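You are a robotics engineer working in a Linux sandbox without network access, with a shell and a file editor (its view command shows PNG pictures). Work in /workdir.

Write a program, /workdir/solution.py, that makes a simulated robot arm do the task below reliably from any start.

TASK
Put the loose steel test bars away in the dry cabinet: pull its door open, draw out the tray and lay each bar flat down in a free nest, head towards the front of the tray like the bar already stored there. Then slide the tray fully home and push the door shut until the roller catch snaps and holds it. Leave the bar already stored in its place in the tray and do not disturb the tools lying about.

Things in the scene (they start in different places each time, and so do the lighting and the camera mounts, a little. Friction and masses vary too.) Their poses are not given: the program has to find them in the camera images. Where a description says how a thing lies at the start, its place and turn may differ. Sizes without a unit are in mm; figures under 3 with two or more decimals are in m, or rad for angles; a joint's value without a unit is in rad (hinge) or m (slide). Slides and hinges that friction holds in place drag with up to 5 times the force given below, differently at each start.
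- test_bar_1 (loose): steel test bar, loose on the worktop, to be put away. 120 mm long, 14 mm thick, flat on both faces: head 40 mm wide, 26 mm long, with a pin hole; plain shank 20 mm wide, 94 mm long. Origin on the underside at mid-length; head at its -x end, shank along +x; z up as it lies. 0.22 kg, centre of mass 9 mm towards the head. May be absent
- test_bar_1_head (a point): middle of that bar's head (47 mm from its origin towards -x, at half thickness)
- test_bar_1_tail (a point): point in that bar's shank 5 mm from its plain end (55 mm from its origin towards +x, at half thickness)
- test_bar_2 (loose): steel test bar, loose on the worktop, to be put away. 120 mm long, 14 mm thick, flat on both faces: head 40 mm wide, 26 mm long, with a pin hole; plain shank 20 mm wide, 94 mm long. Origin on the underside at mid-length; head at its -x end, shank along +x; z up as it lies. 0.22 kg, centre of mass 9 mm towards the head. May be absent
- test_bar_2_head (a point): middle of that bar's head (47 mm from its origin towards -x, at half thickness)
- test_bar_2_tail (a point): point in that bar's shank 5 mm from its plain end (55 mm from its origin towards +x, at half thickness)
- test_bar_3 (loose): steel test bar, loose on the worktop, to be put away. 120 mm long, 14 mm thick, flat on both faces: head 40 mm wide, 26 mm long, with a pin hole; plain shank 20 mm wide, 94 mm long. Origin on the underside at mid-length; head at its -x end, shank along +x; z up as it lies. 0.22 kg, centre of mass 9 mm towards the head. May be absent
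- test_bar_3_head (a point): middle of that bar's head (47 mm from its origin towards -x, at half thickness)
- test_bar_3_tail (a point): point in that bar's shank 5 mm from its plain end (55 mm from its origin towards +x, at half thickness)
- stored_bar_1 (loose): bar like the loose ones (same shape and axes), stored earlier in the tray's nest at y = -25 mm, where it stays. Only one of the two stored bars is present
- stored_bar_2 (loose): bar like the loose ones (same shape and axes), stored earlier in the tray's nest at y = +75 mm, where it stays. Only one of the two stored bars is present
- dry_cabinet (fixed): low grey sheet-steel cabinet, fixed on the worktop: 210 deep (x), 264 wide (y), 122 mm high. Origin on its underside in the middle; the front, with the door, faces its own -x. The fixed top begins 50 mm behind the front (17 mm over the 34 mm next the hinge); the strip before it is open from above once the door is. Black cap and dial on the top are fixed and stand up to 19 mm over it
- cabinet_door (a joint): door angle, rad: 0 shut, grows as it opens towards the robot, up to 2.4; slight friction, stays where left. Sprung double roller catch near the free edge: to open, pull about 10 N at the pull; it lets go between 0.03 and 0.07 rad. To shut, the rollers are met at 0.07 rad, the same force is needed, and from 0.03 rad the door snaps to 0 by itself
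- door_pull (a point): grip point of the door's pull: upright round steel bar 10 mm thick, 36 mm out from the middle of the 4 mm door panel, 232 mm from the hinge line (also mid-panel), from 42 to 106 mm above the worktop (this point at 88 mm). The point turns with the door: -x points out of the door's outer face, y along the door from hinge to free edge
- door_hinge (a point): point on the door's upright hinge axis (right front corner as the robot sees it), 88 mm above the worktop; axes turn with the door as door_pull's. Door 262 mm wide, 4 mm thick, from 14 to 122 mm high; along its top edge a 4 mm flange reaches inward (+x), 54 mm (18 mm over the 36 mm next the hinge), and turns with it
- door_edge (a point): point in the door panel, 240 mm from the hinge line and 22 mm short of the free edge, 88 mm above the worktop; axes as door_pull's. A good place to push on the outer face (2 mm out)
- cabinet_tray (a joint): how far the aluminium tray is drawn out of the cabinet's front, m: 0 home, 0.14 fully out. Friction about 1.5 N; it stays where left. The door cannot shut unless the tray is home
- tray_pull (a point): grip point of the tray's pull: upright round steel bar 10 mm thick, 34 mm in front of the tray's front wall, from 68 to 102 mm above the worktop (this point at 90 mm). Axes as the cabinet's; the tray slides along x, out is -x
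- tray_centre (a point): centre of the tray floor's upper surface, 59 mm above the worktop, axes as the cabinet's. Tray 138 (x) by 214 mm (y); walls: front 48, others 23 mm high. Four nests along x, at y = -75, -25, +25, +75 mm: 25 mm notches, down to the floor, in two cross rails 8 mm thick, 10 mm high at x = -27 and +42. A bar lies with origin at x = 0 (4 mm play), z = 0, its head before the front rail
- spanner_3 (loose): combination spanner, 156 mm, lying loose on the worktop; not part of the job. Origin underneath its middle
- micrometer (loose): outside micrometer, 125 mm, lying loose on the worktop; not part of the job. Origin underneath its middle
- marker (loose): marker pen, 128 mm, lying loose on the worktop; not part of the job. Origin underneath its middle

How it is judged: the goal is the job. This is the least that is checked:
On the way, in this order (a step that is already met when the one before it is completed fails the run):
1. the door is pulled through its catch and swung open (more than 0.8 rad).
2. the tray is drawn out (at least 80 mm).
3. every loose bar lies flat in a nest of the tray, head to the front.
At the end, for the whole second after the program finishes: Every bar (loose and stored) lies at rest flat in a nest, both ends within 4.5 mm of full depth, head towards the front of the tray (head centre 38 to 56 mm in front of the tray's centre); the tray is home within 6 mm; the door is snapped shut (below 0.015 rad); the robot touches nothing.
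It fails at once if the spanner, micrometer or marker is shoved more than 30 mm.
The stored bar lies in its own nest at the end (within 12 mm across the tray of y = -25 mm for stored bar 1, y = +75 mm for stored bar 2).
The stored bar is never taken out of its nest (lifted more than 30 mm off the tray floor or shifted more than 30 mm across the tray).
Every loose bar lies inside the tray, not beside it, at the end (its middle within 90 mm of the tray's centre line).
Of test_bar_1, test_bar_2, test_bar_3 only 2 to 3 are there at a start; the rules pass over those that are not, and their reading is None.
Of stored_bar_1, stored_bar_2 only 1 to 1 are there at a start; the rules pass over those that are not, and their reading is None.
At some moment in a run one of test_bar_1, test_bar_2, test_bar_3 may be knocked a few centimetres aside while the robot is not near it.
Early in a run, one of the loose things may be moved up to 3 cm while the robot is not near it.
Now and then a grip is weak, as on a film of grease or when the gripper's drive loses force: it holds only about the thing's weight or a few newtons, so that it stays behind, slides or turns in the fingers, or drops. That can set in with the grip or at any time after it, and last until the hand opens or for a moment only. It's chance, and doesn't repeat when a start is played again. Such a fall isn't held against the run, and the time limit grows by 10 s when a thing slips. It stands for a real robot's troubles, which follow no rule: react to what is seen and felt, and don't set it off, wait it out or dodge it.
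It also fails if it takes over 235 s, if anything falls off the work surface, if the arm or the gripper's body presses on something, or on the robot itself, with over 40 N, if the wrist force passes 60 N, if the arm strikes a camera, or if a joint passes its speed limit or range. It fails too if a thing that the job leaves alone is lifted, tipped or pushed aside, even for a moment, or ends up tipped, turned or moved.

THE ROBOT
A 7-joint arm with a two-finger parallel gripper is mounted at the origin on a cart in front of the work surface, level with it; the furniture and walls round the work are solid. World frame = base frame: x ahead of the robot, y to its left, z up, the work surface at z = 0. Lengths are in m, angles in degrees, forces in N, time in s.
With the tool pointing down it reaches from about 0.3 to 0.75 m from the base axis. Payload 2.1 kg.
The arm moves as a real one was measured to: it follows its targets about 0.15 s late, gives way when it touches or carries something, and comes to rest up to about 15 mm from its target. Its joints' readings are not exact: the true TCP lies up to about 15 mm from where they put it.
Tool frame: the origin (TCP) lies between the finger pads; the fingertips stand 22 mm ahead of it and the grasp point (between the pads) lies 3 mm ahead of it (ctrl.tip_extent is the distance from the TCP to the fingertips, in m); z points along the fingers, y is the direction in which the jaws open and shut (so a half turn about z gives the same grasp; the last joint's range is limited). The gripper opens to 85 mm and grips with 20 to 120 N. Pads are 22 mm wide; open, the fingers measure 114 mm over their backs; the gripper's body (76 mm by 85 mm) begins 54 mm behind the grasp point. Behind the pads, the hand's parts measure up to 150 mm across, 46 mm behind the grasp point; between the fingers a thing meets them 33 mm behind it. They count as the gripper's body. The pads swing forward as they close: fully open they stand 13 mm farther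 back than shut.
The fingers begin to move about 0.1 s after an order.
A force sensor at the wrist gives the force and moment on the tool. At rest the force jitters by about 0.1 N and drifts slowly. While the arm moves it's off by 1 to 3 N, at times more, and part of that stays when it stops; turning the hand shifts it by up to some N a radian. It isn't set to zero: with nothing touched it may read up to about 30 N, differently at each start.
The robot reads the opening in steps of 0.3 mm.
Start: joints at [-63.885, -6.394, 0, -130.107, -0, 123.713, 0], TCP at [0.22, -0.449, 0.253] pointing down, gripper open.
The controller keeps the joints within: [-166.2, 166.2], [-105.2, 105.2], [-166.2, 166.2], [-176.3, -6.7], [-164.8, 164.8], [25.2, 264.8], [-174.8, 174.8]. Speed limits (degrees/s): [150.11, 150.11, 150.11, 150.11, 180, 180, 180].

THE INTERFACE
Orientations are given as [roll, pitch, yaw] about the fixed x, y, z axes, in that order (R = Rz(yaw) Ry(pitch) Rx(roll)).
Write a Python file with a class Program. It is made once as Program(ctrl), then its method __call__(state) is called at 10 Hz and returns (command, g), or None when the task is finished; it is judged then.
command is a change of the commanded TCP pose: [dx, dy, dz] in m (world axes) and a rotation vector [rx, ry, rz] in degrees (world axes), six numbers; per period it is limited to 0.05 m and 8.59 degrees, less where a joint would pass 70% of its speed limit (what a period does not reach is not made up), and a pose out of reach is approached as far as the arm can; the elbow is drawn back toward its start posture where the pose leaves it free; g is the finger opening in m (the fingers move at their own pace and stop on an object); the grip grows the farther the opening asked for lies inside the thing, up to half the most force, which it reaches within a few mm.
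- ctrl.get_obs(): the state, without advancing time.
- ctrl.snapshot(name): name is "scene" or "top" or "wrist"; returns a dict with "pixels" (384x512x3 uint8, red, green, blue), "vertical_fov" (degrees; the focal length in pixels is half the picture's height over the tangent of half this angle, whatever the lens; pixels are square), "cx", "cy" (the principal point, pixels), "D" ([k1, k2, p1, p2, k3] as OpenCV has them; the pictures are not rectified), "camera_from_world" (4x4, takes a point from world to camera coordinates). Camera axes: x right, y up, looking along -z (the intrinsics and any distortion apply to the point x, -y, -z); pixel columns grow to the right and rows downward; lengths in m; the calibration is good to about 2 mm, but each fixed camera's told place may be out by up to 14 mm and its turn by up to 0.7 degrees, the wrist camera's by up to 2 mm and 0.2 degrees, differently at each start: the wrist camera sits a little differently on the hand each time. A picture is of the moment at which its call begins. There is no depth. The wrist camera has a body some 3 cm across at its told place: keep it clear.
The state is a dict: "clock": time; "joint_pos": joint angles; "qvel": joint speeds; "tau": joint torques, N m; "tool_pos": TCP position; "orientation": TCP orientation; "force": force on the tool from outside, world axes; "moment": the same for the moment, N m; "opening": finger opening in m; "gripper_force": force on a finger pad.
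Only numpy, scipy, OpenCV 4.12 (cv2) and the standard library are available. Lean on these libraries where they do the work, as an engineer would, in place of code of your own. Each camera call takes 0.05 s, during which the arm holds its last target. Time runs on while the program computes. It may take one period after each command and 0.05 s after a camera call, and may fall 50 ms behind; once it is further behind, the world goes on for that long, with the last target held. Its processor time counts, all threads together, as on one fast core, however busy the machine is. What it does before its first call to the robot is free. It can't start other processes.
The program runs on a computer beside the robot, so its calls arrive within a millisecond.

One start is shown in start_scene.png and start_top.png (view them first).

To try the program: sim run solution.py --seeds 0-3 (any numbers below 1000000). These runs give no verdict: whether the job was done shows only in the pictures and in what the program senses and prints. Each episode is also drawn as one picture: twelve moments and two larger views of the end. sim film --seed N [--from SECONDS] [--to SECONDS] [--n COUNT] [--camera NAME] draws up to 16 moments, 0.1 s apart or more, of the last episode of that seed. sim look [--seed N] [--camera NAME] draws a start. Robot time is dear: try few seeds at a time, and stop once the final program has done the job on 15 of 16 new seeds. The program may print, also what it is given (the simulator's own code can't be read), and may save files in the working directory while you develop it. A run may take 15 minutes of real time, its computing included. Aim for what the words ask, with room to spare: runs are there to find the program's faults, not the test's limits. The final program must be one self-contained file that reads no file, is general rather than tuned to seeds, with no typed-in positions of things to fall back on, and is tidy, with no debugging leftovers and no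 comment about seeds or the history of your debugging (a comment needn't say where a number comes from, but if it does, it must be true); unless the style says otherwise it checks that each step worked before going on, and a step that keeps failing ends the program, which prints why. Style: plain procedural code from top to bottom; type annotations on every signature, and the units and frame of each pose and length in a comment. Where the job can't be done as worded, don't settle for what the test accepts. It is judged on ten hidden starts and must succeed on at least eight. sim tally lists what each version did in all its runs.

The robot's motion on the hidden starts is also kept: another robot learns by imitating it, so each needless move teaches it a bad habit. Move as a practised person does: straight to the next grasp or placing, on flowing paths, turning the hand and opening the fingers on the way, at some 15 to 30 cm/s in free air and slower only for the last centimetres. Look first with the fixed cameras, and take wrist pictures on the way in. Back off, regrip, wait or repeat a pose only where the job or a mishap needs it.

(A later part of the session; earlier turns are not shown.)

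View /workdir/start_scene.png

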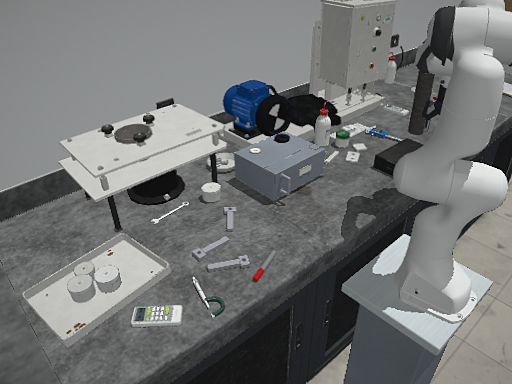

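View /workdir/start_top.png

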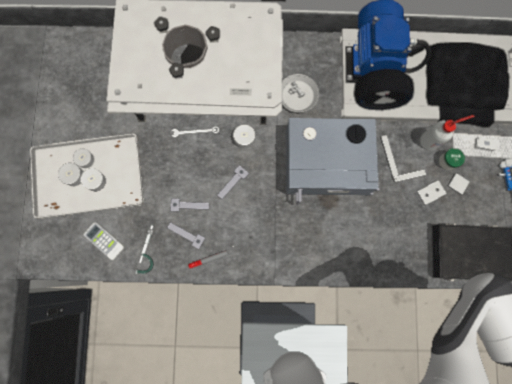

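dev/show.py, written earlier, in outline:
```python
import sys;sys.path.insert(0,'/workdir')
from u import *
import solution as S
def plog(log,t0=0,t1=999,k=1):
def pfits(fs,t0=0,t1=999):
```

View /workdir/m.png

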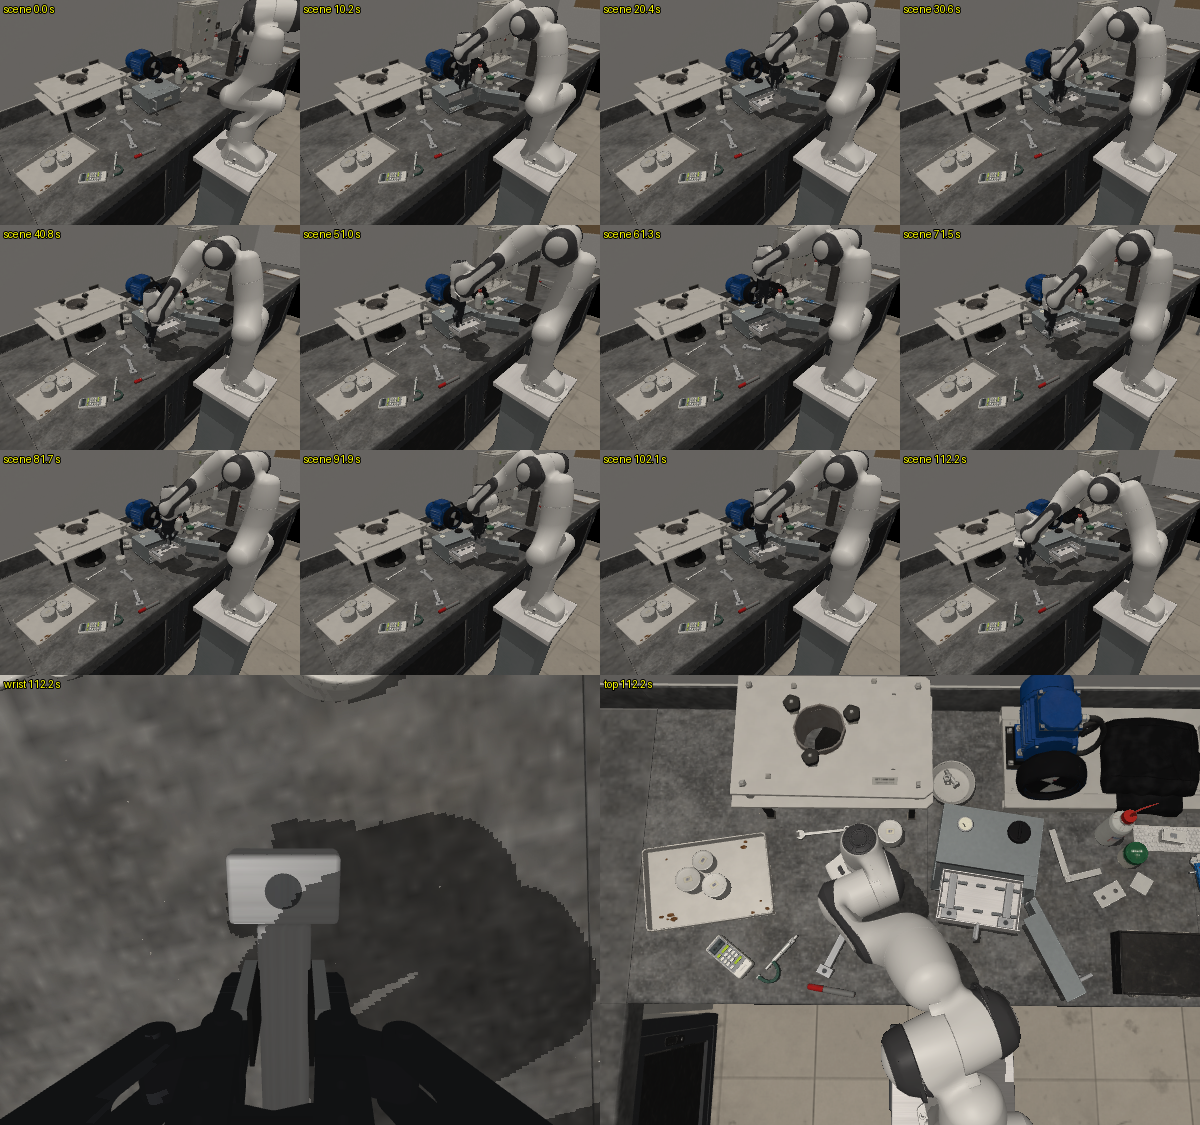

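```bash
cd /workdir/dev; python3 show.py 0 l 20.1 22.2; echo; python3 show.py 0 l 103.4 107.3; cd ..; sim film --seed 0 --from 20.9 --to 21.7 --n 4 --camera wrist; cd dev; python3 show.py 0 p 20 94 95 96;  python3 -c "
from show import *
log,sn,fs=stream('../data/seed0.pkl','lsf');print([ (i,s['state']['clock']) for i,s in enumerate(sn) if s['name']=='top'])
cv2.imwrite('../m2.png',cv2.resize(sn[97]['pixels'][130:290,270:430,::-1],None,fx=6,fy=6,interpolation=cv2.INTER_CUBIC))"
```

View /workdir/m.png

```text
20.16  516 -120  168  -21 |e   2.2  -3.0  -1.1  -0.0  -0.2  -3.1 |F  -0.8  -1.4  -1.8 |g 18.3 61 q7 33
20.31  517 -130  168  -15 |e   1.2  -1.6  -0.3  -0.0  -0.1  -4.3 |F  -0.9  -0.2  -2.5 |g 18.3 61 q7 21
20.41  517 -138  164  -11 |e   1.4  -3.5  -0.2  -0.1  -0.1  -2.1 |F  -1.4   0.9  -2.2 |g 18.3 61 q7 14
20.51  518 -141  157   -9 |e   1.3  -1.2  -0.2  -0.1  -0.1  -2.6 |F  -2.3  -0.4  -2.1 |g 18.3 61 q7 6
20.66  518 -142  147   -9 |e  -0.4  -1.7   0.6  -0.1   0.1  -2.7 |F  -1.4  -1.8  -2.3 |g 18.3 61 q7 -2
20.76  518 -142  133   -9 |e  -2.4  -2.4  -0.1  -0.1   0.5  -1.1 |F  -2.3  -1.0  -2.4 |g 18.3 61 q7 -5
20.86  518 -142  121   -9 |e  -4.5  -0.1   1.4  -0.0   1.2  -0.7 |F  -1.9  -1.0  -1.0 |g 18.3 61 q7 -7
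21.01  518 -142  112   -9 |e  -4.7   1.4   3.1  -0.0   1.5   0.1 |F  -2.7  -0.1  -2.6 |g 18.3 61 q7 -8
21.11  514 -140  131   -8 |e  -3.3   1.8  -0.9  -0.1   1.4   0.3 |F  -1.4   0.0  11.3 |g 18.3 62 q7 -8
21.21  514 -140  141   -8 |e  -1.1   1.6   7.4  -0.1   1.0   0.4 |F  -1.6  -0.8  -0.1 |g 18.3 61 q7 -8
21.31  514 -137  152  -10 |e   1.0   0.7   1.5  -0.1   0.4   0.3 |F  -2.4  -0.4  -3.4 |g 18.3 61 q7 -8
21.41  514 -130  162  -14 |e   5.0  -0.4  -7.5  -0.0  -0.6   0.2 |F  -1.8   0.4  -2.9 |g 18.3 61 q7 -8
21.51  513 -120  168  -19 |e   5.7  -1.2  -6.8   0.0  -0.6   0.9 |F  -2.3  -0.7  -3.3 |g 18.3 61 q7 -8
21.61  512 -107  168  -27 |e   5.7  -2.2  -3.7   0.2  -0.5   1.6 |F  -1.7  -0.5  -2.0 |g 18.3 61 q7 -6
21.71  511  -94  168  -35 |e   4.8  -2.0  -0.1   0.4  -0.2   2.2 |F  -1.9  -1.7  -1.4 |g 18.3 61 q7 -1
21.81  511  -80  168  -43 |e   2.7  -0.5   2.0   0.5  -0.1   2.9 |F  -0.8  -0.6  -1.1 |g 18.3 61 q7 6
21.91  510  -67  168  -51 |e  -0.5   2.3   0.7   0.5   0.3   3.6 |F  -1.4  -0.4   0.0 |g 18.3 61 q7 15
22.01  509  -53  168  -58 |e  -3.0   4.5  -1.8   0.1   0.8   3.9 |F  -1.1   1.1  -1.8 |g 18.3 61 q7 25
22.11  508  -40  168  -66 |e  -3.9   4.7  -3.2  -0.3   0.9   3.9 |F  -0.5  -0.6  -1.7 |g 18.3 61 q7 34

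103.47  517 -141  147   -9 |e   0.3  -3.7   1.3  -0.1  -0.1  -3.1 |F  -0.8  -1.6  -1.5 |g 18.6 45 q7 -2
103.57  517 -141  133   -9 |e  -1.7  -4.3   0.3  -0.1   0.4  -1.6 |F  -1.5  -1.4  -2.5 |g 18.6 45 q7 -5
103.67  517 -141  121   -9 |e  -3.8  -1.7   1.5  -0.0   1.1  -1.1 |F  -2.3  -0.2  -1.9 |g 18.6 45 q7 -6
103.82  517 -141  112   -9 |e  -3.8   1.5   2.6  -0.0   1.4  -0.3 |F  -1.7   0.1  -1.5 |g 18.6 45 q7 -7
103.92  517 -141  105   -9 |e  -2.7   2.1  -2.6  -0.1   1.3   0.0 |F  -0.8  -0.4  -1.0 |g 18.6 42 q7 -7
104.02  517 -141  101   -9 |e  -1.5   1.6  -1.6  -0.1   1.0   0.2 |F  -1.9  -0.0   2.2 |g 18.6 34 q7 -8
104.12  517 -141   98   -9 |e   0.5   0.4   0.4  -0.1   0.5   0.2 |F  -1.4   0.1  -1.7 |g 18.6 38 q7 -8
104.22  517 -141   95   -9 |e   0.2  -0.5  -0.7  -0.1   0.4   0.2 |F  -2.0  -0.5  -2.2 |g 18.0 44 q7 -8
104.32  517 -141   91   -9 |e   0.1  -0.9  -1.9  -0.1   0.2   0.1 |F  -1.7  -0.4  -2.1 |g 17.6 44 q7 -8
104.42  517 -141   88   -9 |e   0.4  -0.8  -1.4  -0.1   0.1   0.1 |F  -1.7  -0.3  -1.8 |g 16.9 44 q7 -8
104.52  517 -141   85   -9 |e   1.1  -0.7   0.8  -0.1  -0.0   0.1 |F  -1.9  -0.7   0.4 |g 16.6 46 q7 -8
104.62  517 -141   84   -9 |e   1.4  -0.7   4.1  -0.1  -0.2   0.1 |F  -3.0  -0.6   4.3 |g 16.6 47 q7 -8
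104.72  518 -141   96   -9 |e   1.6  -0.7   6.8  -0.0  -0.3   0.1 |F  -3.0  -0.5   5.4 |g 16.6 48 q7 -8
104.82  518 -141  102   -9 |e   1.7  -0.7   8.3  -0.0  -0.3   0.1 |F  -2.3  -0.8   5.2 |g 16.6 52 q7 -8
104.92  517 -141  111   -9 |e   1.1  -0.4   3.1   0.0  -0.3   0.0 |F  -2.0  -0.9  -2.1 |g 16.6 51 q7 -8
105.02  517 -141  120   -9 |e   1.0   0.1  -5.2   0.0  -0.3   0.0 |F  -2.2  -0.7  -2.6 |g 16.6 51 q7 -8
105.12  517 -141  126   -9 |e   2.2   0.4  -8.5   0.1  -0.5   0.1 |F  -1.9  -0.2  -2.2 |g 16.9 47 q7 -8
105.22  517 -141  129   -9 |e   2.7   0.8  -8.7   0.2  -0.6   0.1 |F  -1.4  -0.3  -2.9 |g 17.3 45 q7 -8
105.32  517 -141  126   -9 |e   2.6   1.2  -5.3   0.3  -0.6   0.1 |F  -1.1  -1.0  -1.8 |g 17.3 45 q7 -8
105.47  518 -141  121   -9 |e   1.0   1.5  -0.6   0.5  -0.4   0.1 |F  -2.1  -0.3  -1.3 |g 17.3 45 q7 -8
105.57  518 -141  115   -9 |e   0.2   1.5   1.1   0.5  -0.4   0.1 |F  -1.3  -0.8  -1.3 |g 17.3 45 q7 -8
105.67  519 -142  109   -9 |e  -2.0   1.8   1.0   0.6  -0.1   0.1 |F  -2.5  -0.3  -1.8 |g 17.3 45 q7 -8
105.82  519 -142  106  -10 |e  -3.4   1.7   0.5   0.5   0.3   0.2 |F  -0.9  -0.5  -1.5 |g 17.3 45 q7 -8
105.92  519 -141  104  -10 |e  -3.6   1.5  -1.8   0.4   0.5   0.3 |F  -1.1  -0.8  -2.0 |g 17.3 45 q7 -8
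106.02  519 -141  103  -10 |e  -3.8   1.0  -2.3   0.3   0.6   0.4 |F  -2.0  -0.0  -2.3 |g 17.3 45 q7 -8
106.12  519 -141  103  -10 |e  -3.3   0.7  -3.4   0.2   0.6   0.4 |F  -2.4  -0.6  -2.6 |g 17.3 45 q7 -8
106.22  519 -141  102  -10 |e  -2.5   0.6  -2.9   0.1   0.4   0.3 |F  -2.4  -0.4  -2.1 |g 17.3 45 q7 -8
106.32  519 -141  100  -10 |e  -1.2   0.6  -1.7   0.1   0.3   0.3 |F  -2.0  -0.4  -1.8 |g 17.3 45 q7 -7
106.42  519 -141   97  -10 |e  -0.2   0.5  -0.4   0.1   0.2   0.2 |F  -1.9  -0.4  -1.7 |g 17.3 45 q7 -7
106.52  519 -141   93  -10 |e   0.1   0.4   1.2   0.2   0.1   0.2 |F  -1.7  -0.3  -1.6 |g 17.3 45 q7 -7
106.62  519 -141   91  -10 |e   0.7  -0.0   2.6   0.2   0.0   0.1 |F  -2.2  -0.3  -1.7 |g 17.3 45 q7 -7
106.72  519 -141   90  -10 |e   1.0  -0.4   2.4   0.1  -0.0   0.1 |F  -1.6  -0.1  -1.4 |g 17.3 45 q7 -7
106.82  519 -141   89  -10 |e   1.2  -0.6   0.8   0.0  -0.0   0.1 |F  -2.6   0.0   4.5 |g 17.3 48 q7 -7
106.92  521 -142   92  -10 |e   1.7  -0.7   2.0  -0.0  -0.1   0.1 |F  -2.1  -0.6   0.8 |g 17.6 47 q7 -7
107.02  521 -142   92  -10 |e   1.7  -0.7   2.7  -0.0  -0.1   0.1 |F  -2.2  -0.6   0.9 |g 17.6 45 q7 -7
107.12  521 -142   92  -10 |e   1.4   3.5   1.1   0.1   0.0   0.2 |F  -1.1   1.4   0.1 |g 27.8 0 q7 -7
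107.22  521 -142   97  -10 |e   1.2   3.7   0.3   0.1  -0.0   0.2 |F  -2.9   4.3   1.6 |g 28.1 0 q7 -7
picture: /workdir/pics/part_2_0.png
[(1, 0.05), (9, 13.3417), (97, 107.2667)]
```

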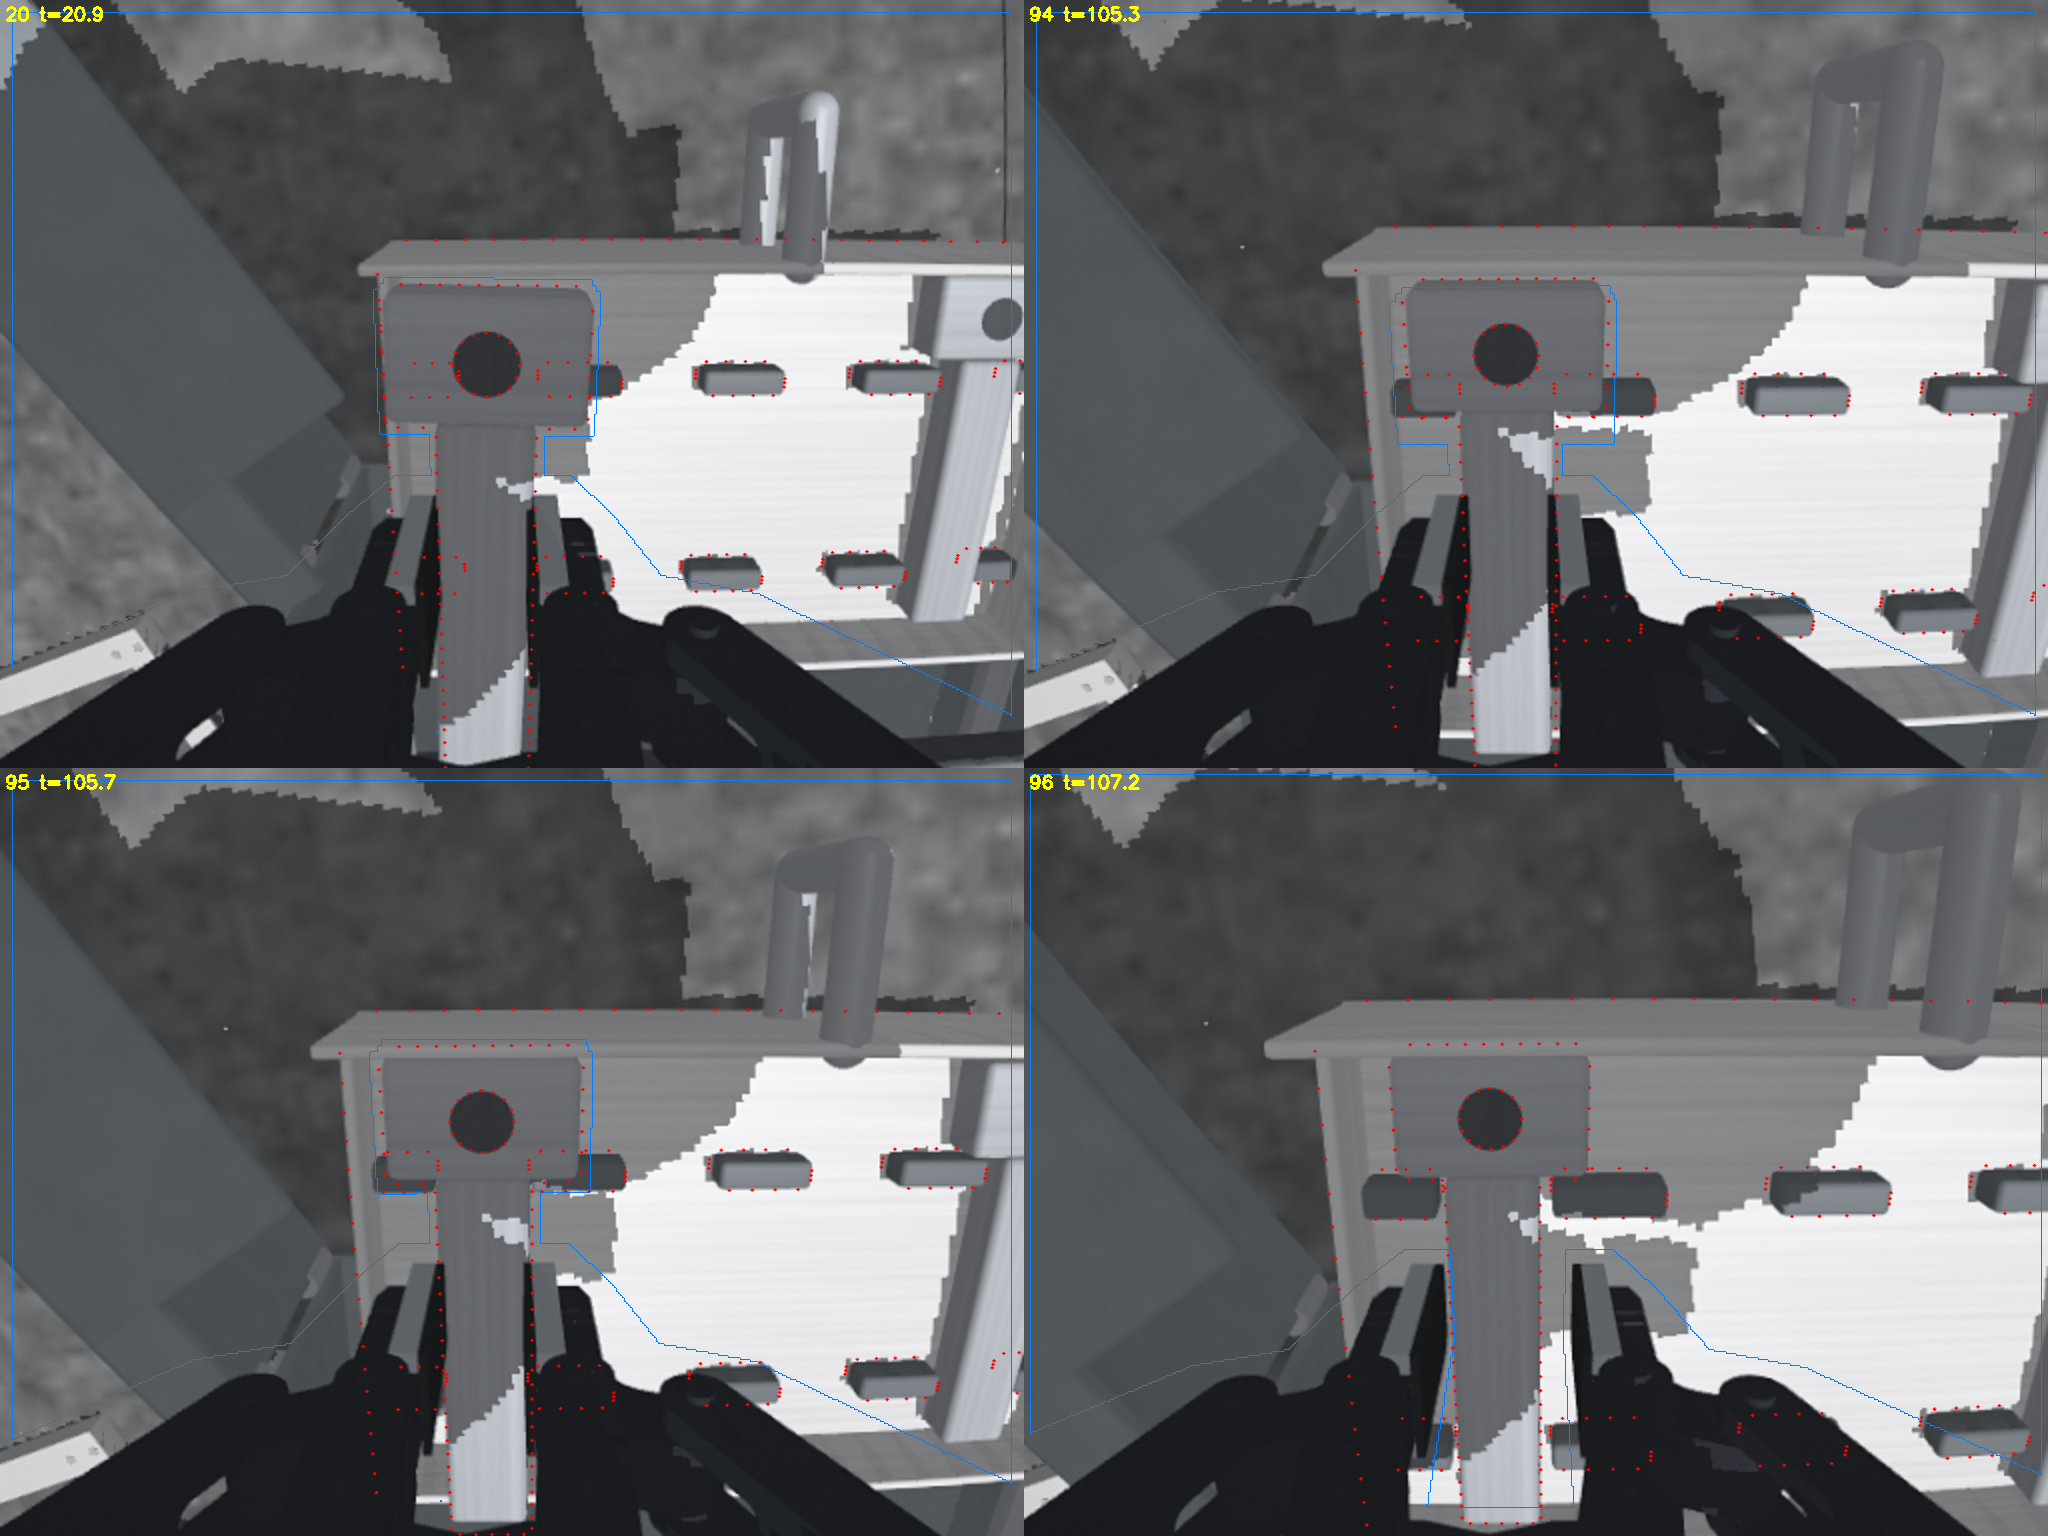

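```bash
cd /workdir/dev; cp ../data/seed0.pkl ../data/p4.pkl; cat > t12.py <<'E'
from show import *
from scipy.optimize import least_squares
log,=stream('../data/p4.pkl','l')
t=np.array([l[1]['clock'] for l in log]);tt=np.r_[t[1:],t[-1]+.1]
sent=np.array([l[7] for l in log]);sent[:,5]=np.unwrap(sent[:,5])
T=np.ravel(np.c_[tt-.1,tt-1e-6]);Q=np.stack([np.vstack([sent[:1],sent[:-1]]),sent],1).reshape(-1,6)
q=np.radians([l[1]['joint_pos'] for l in log]);V=np.radians([l[1]['qvel'] for l in log]);g=np.array([l[1]['opening'] for l in log])
acc=np.gradient(V,t,axis=0)
K=[S.kinematics(x) for x in q];J=np.array([S.jacobian(k[1],k[2],k[0][:3,3]) for k in K]);Jf=np.array([S.jacobian(k[1],k[2],k[2][-1]) for k in K])
load_=((g>.015)&(g<.022))*1.
ok=(t>.8)&~((t>4)&(t<8))&~((t>10.6)&(t<13.5))&(np.abs(V[:,[1,3,5]])>.02).all(1)
print(ok.sum())
W=np.array([1,1,1,.15,.15,.08])
for lag in(0.0,.03,.06,.1):
    c=np.array([np.interp(t-lag,T,x) for x in Q.T]).T
    E=np.array([S.difference(c[k],S.pose_of(K[k][0],0)) for k in range(len(t))])
    def pred(x):
        kx=np.diag([750*x[0]]*3+[15*x[1]]*3);JT=Jf.transpose(0,2,1)
        Km=S.JOINT_SPRING+JT@kx@Jf;B=np.diag(x[9:16])+JT@np.diag([x[16]]*3+[x[17]]*3)@Jf
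        tau=x[2:9]*np.tanh(V/.01)+(B@V[...,None])[...,0]+J[:,2]*(x[18]+2.2*load_[:,None])+x[19:26]*acc
        return (J@np.linalg.solve(Km,tau[...,None]))[...,0]
    x0=np.r_[1,1,S.JOINT_FRICTION,4,6,5,5,3,2,1,37,2,2,np.zeros(7)];sg=np.r_[.3,.3,[.4]*7,[2]*7,20,1,3,[.5]*7]
    r=least_squares(lambda x:np.r_[((pred(x)-E)*W)[ok].ravel()/.001,(x-x0)/sg*2],x0,loss='soft_l1')
    x=r.x;print(lag,'k',x[:2],'f',x[2:9].round(2),'b',x[9:16].round(1),x[16:19].round(1),'m',x[19:].round(2),'\n   rms',((pred(x)-E)[ok].std(0)*[1e3,1e3,1e3,57,57,57]).round(2),r.cost)
E
python3 t12.py
```

```text
284
0.0 k [0.7354 0.7906] f [1.05 0.93 0.96 1.02 0.88 0.91 0.45] b [7.1 6.6 5.7 4.1 3.5 3.5 1.9] [59.1  2.3  0.3] m [4.23 2.43 3.14 1.7  0.39 0.25 0.25] 
   rms [2.02 1.45 3.16 0.4  0.42 0.64] 1266.0848580730142
0.03 k [0.8122 0.8313] f [1.12 0.87 0.9  1.04 0.87 0.93 0.46] b [4.6 6.7 5.  3.8 3.1 2.8 1.6] [49.5  2.   0.5] m [4.08 2.22 2.48 1.46 0.25 0.16 0.17] 
   rms [1.77 1.21 2.08 0.37 0.34 0.48] 981.7138130372579
0.06 k [0.9349 0.9312] f [1.1  0.89 0.84 1.07 0.86 0.96 0.47] b [3.8 6.7 4.2 3.9 2.8 2.1 1.3] [38.6  1.8  0.8] m [3.67 1.92 1.78 1.17 0.11 0.05 0.08] 
   rms [1.49 1.13 1.54 0.35 0.26 0.35] 790.4677950921896
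0.1 k [1.0725 1.0009] f [1.08 0.81 0.85 1.09 0.82 0.98 0.48] b [2.8 7.2 2.4 4.1 2.2 1.  0.9] [14.7  1.3  1.2] m [ 2.41  1.36  0.48  0.63 -0.07 -0.09 -0.05] 
   rms [1.28 1.32 2.26 0.34 0.21 0.34] 790.8670608515428
```

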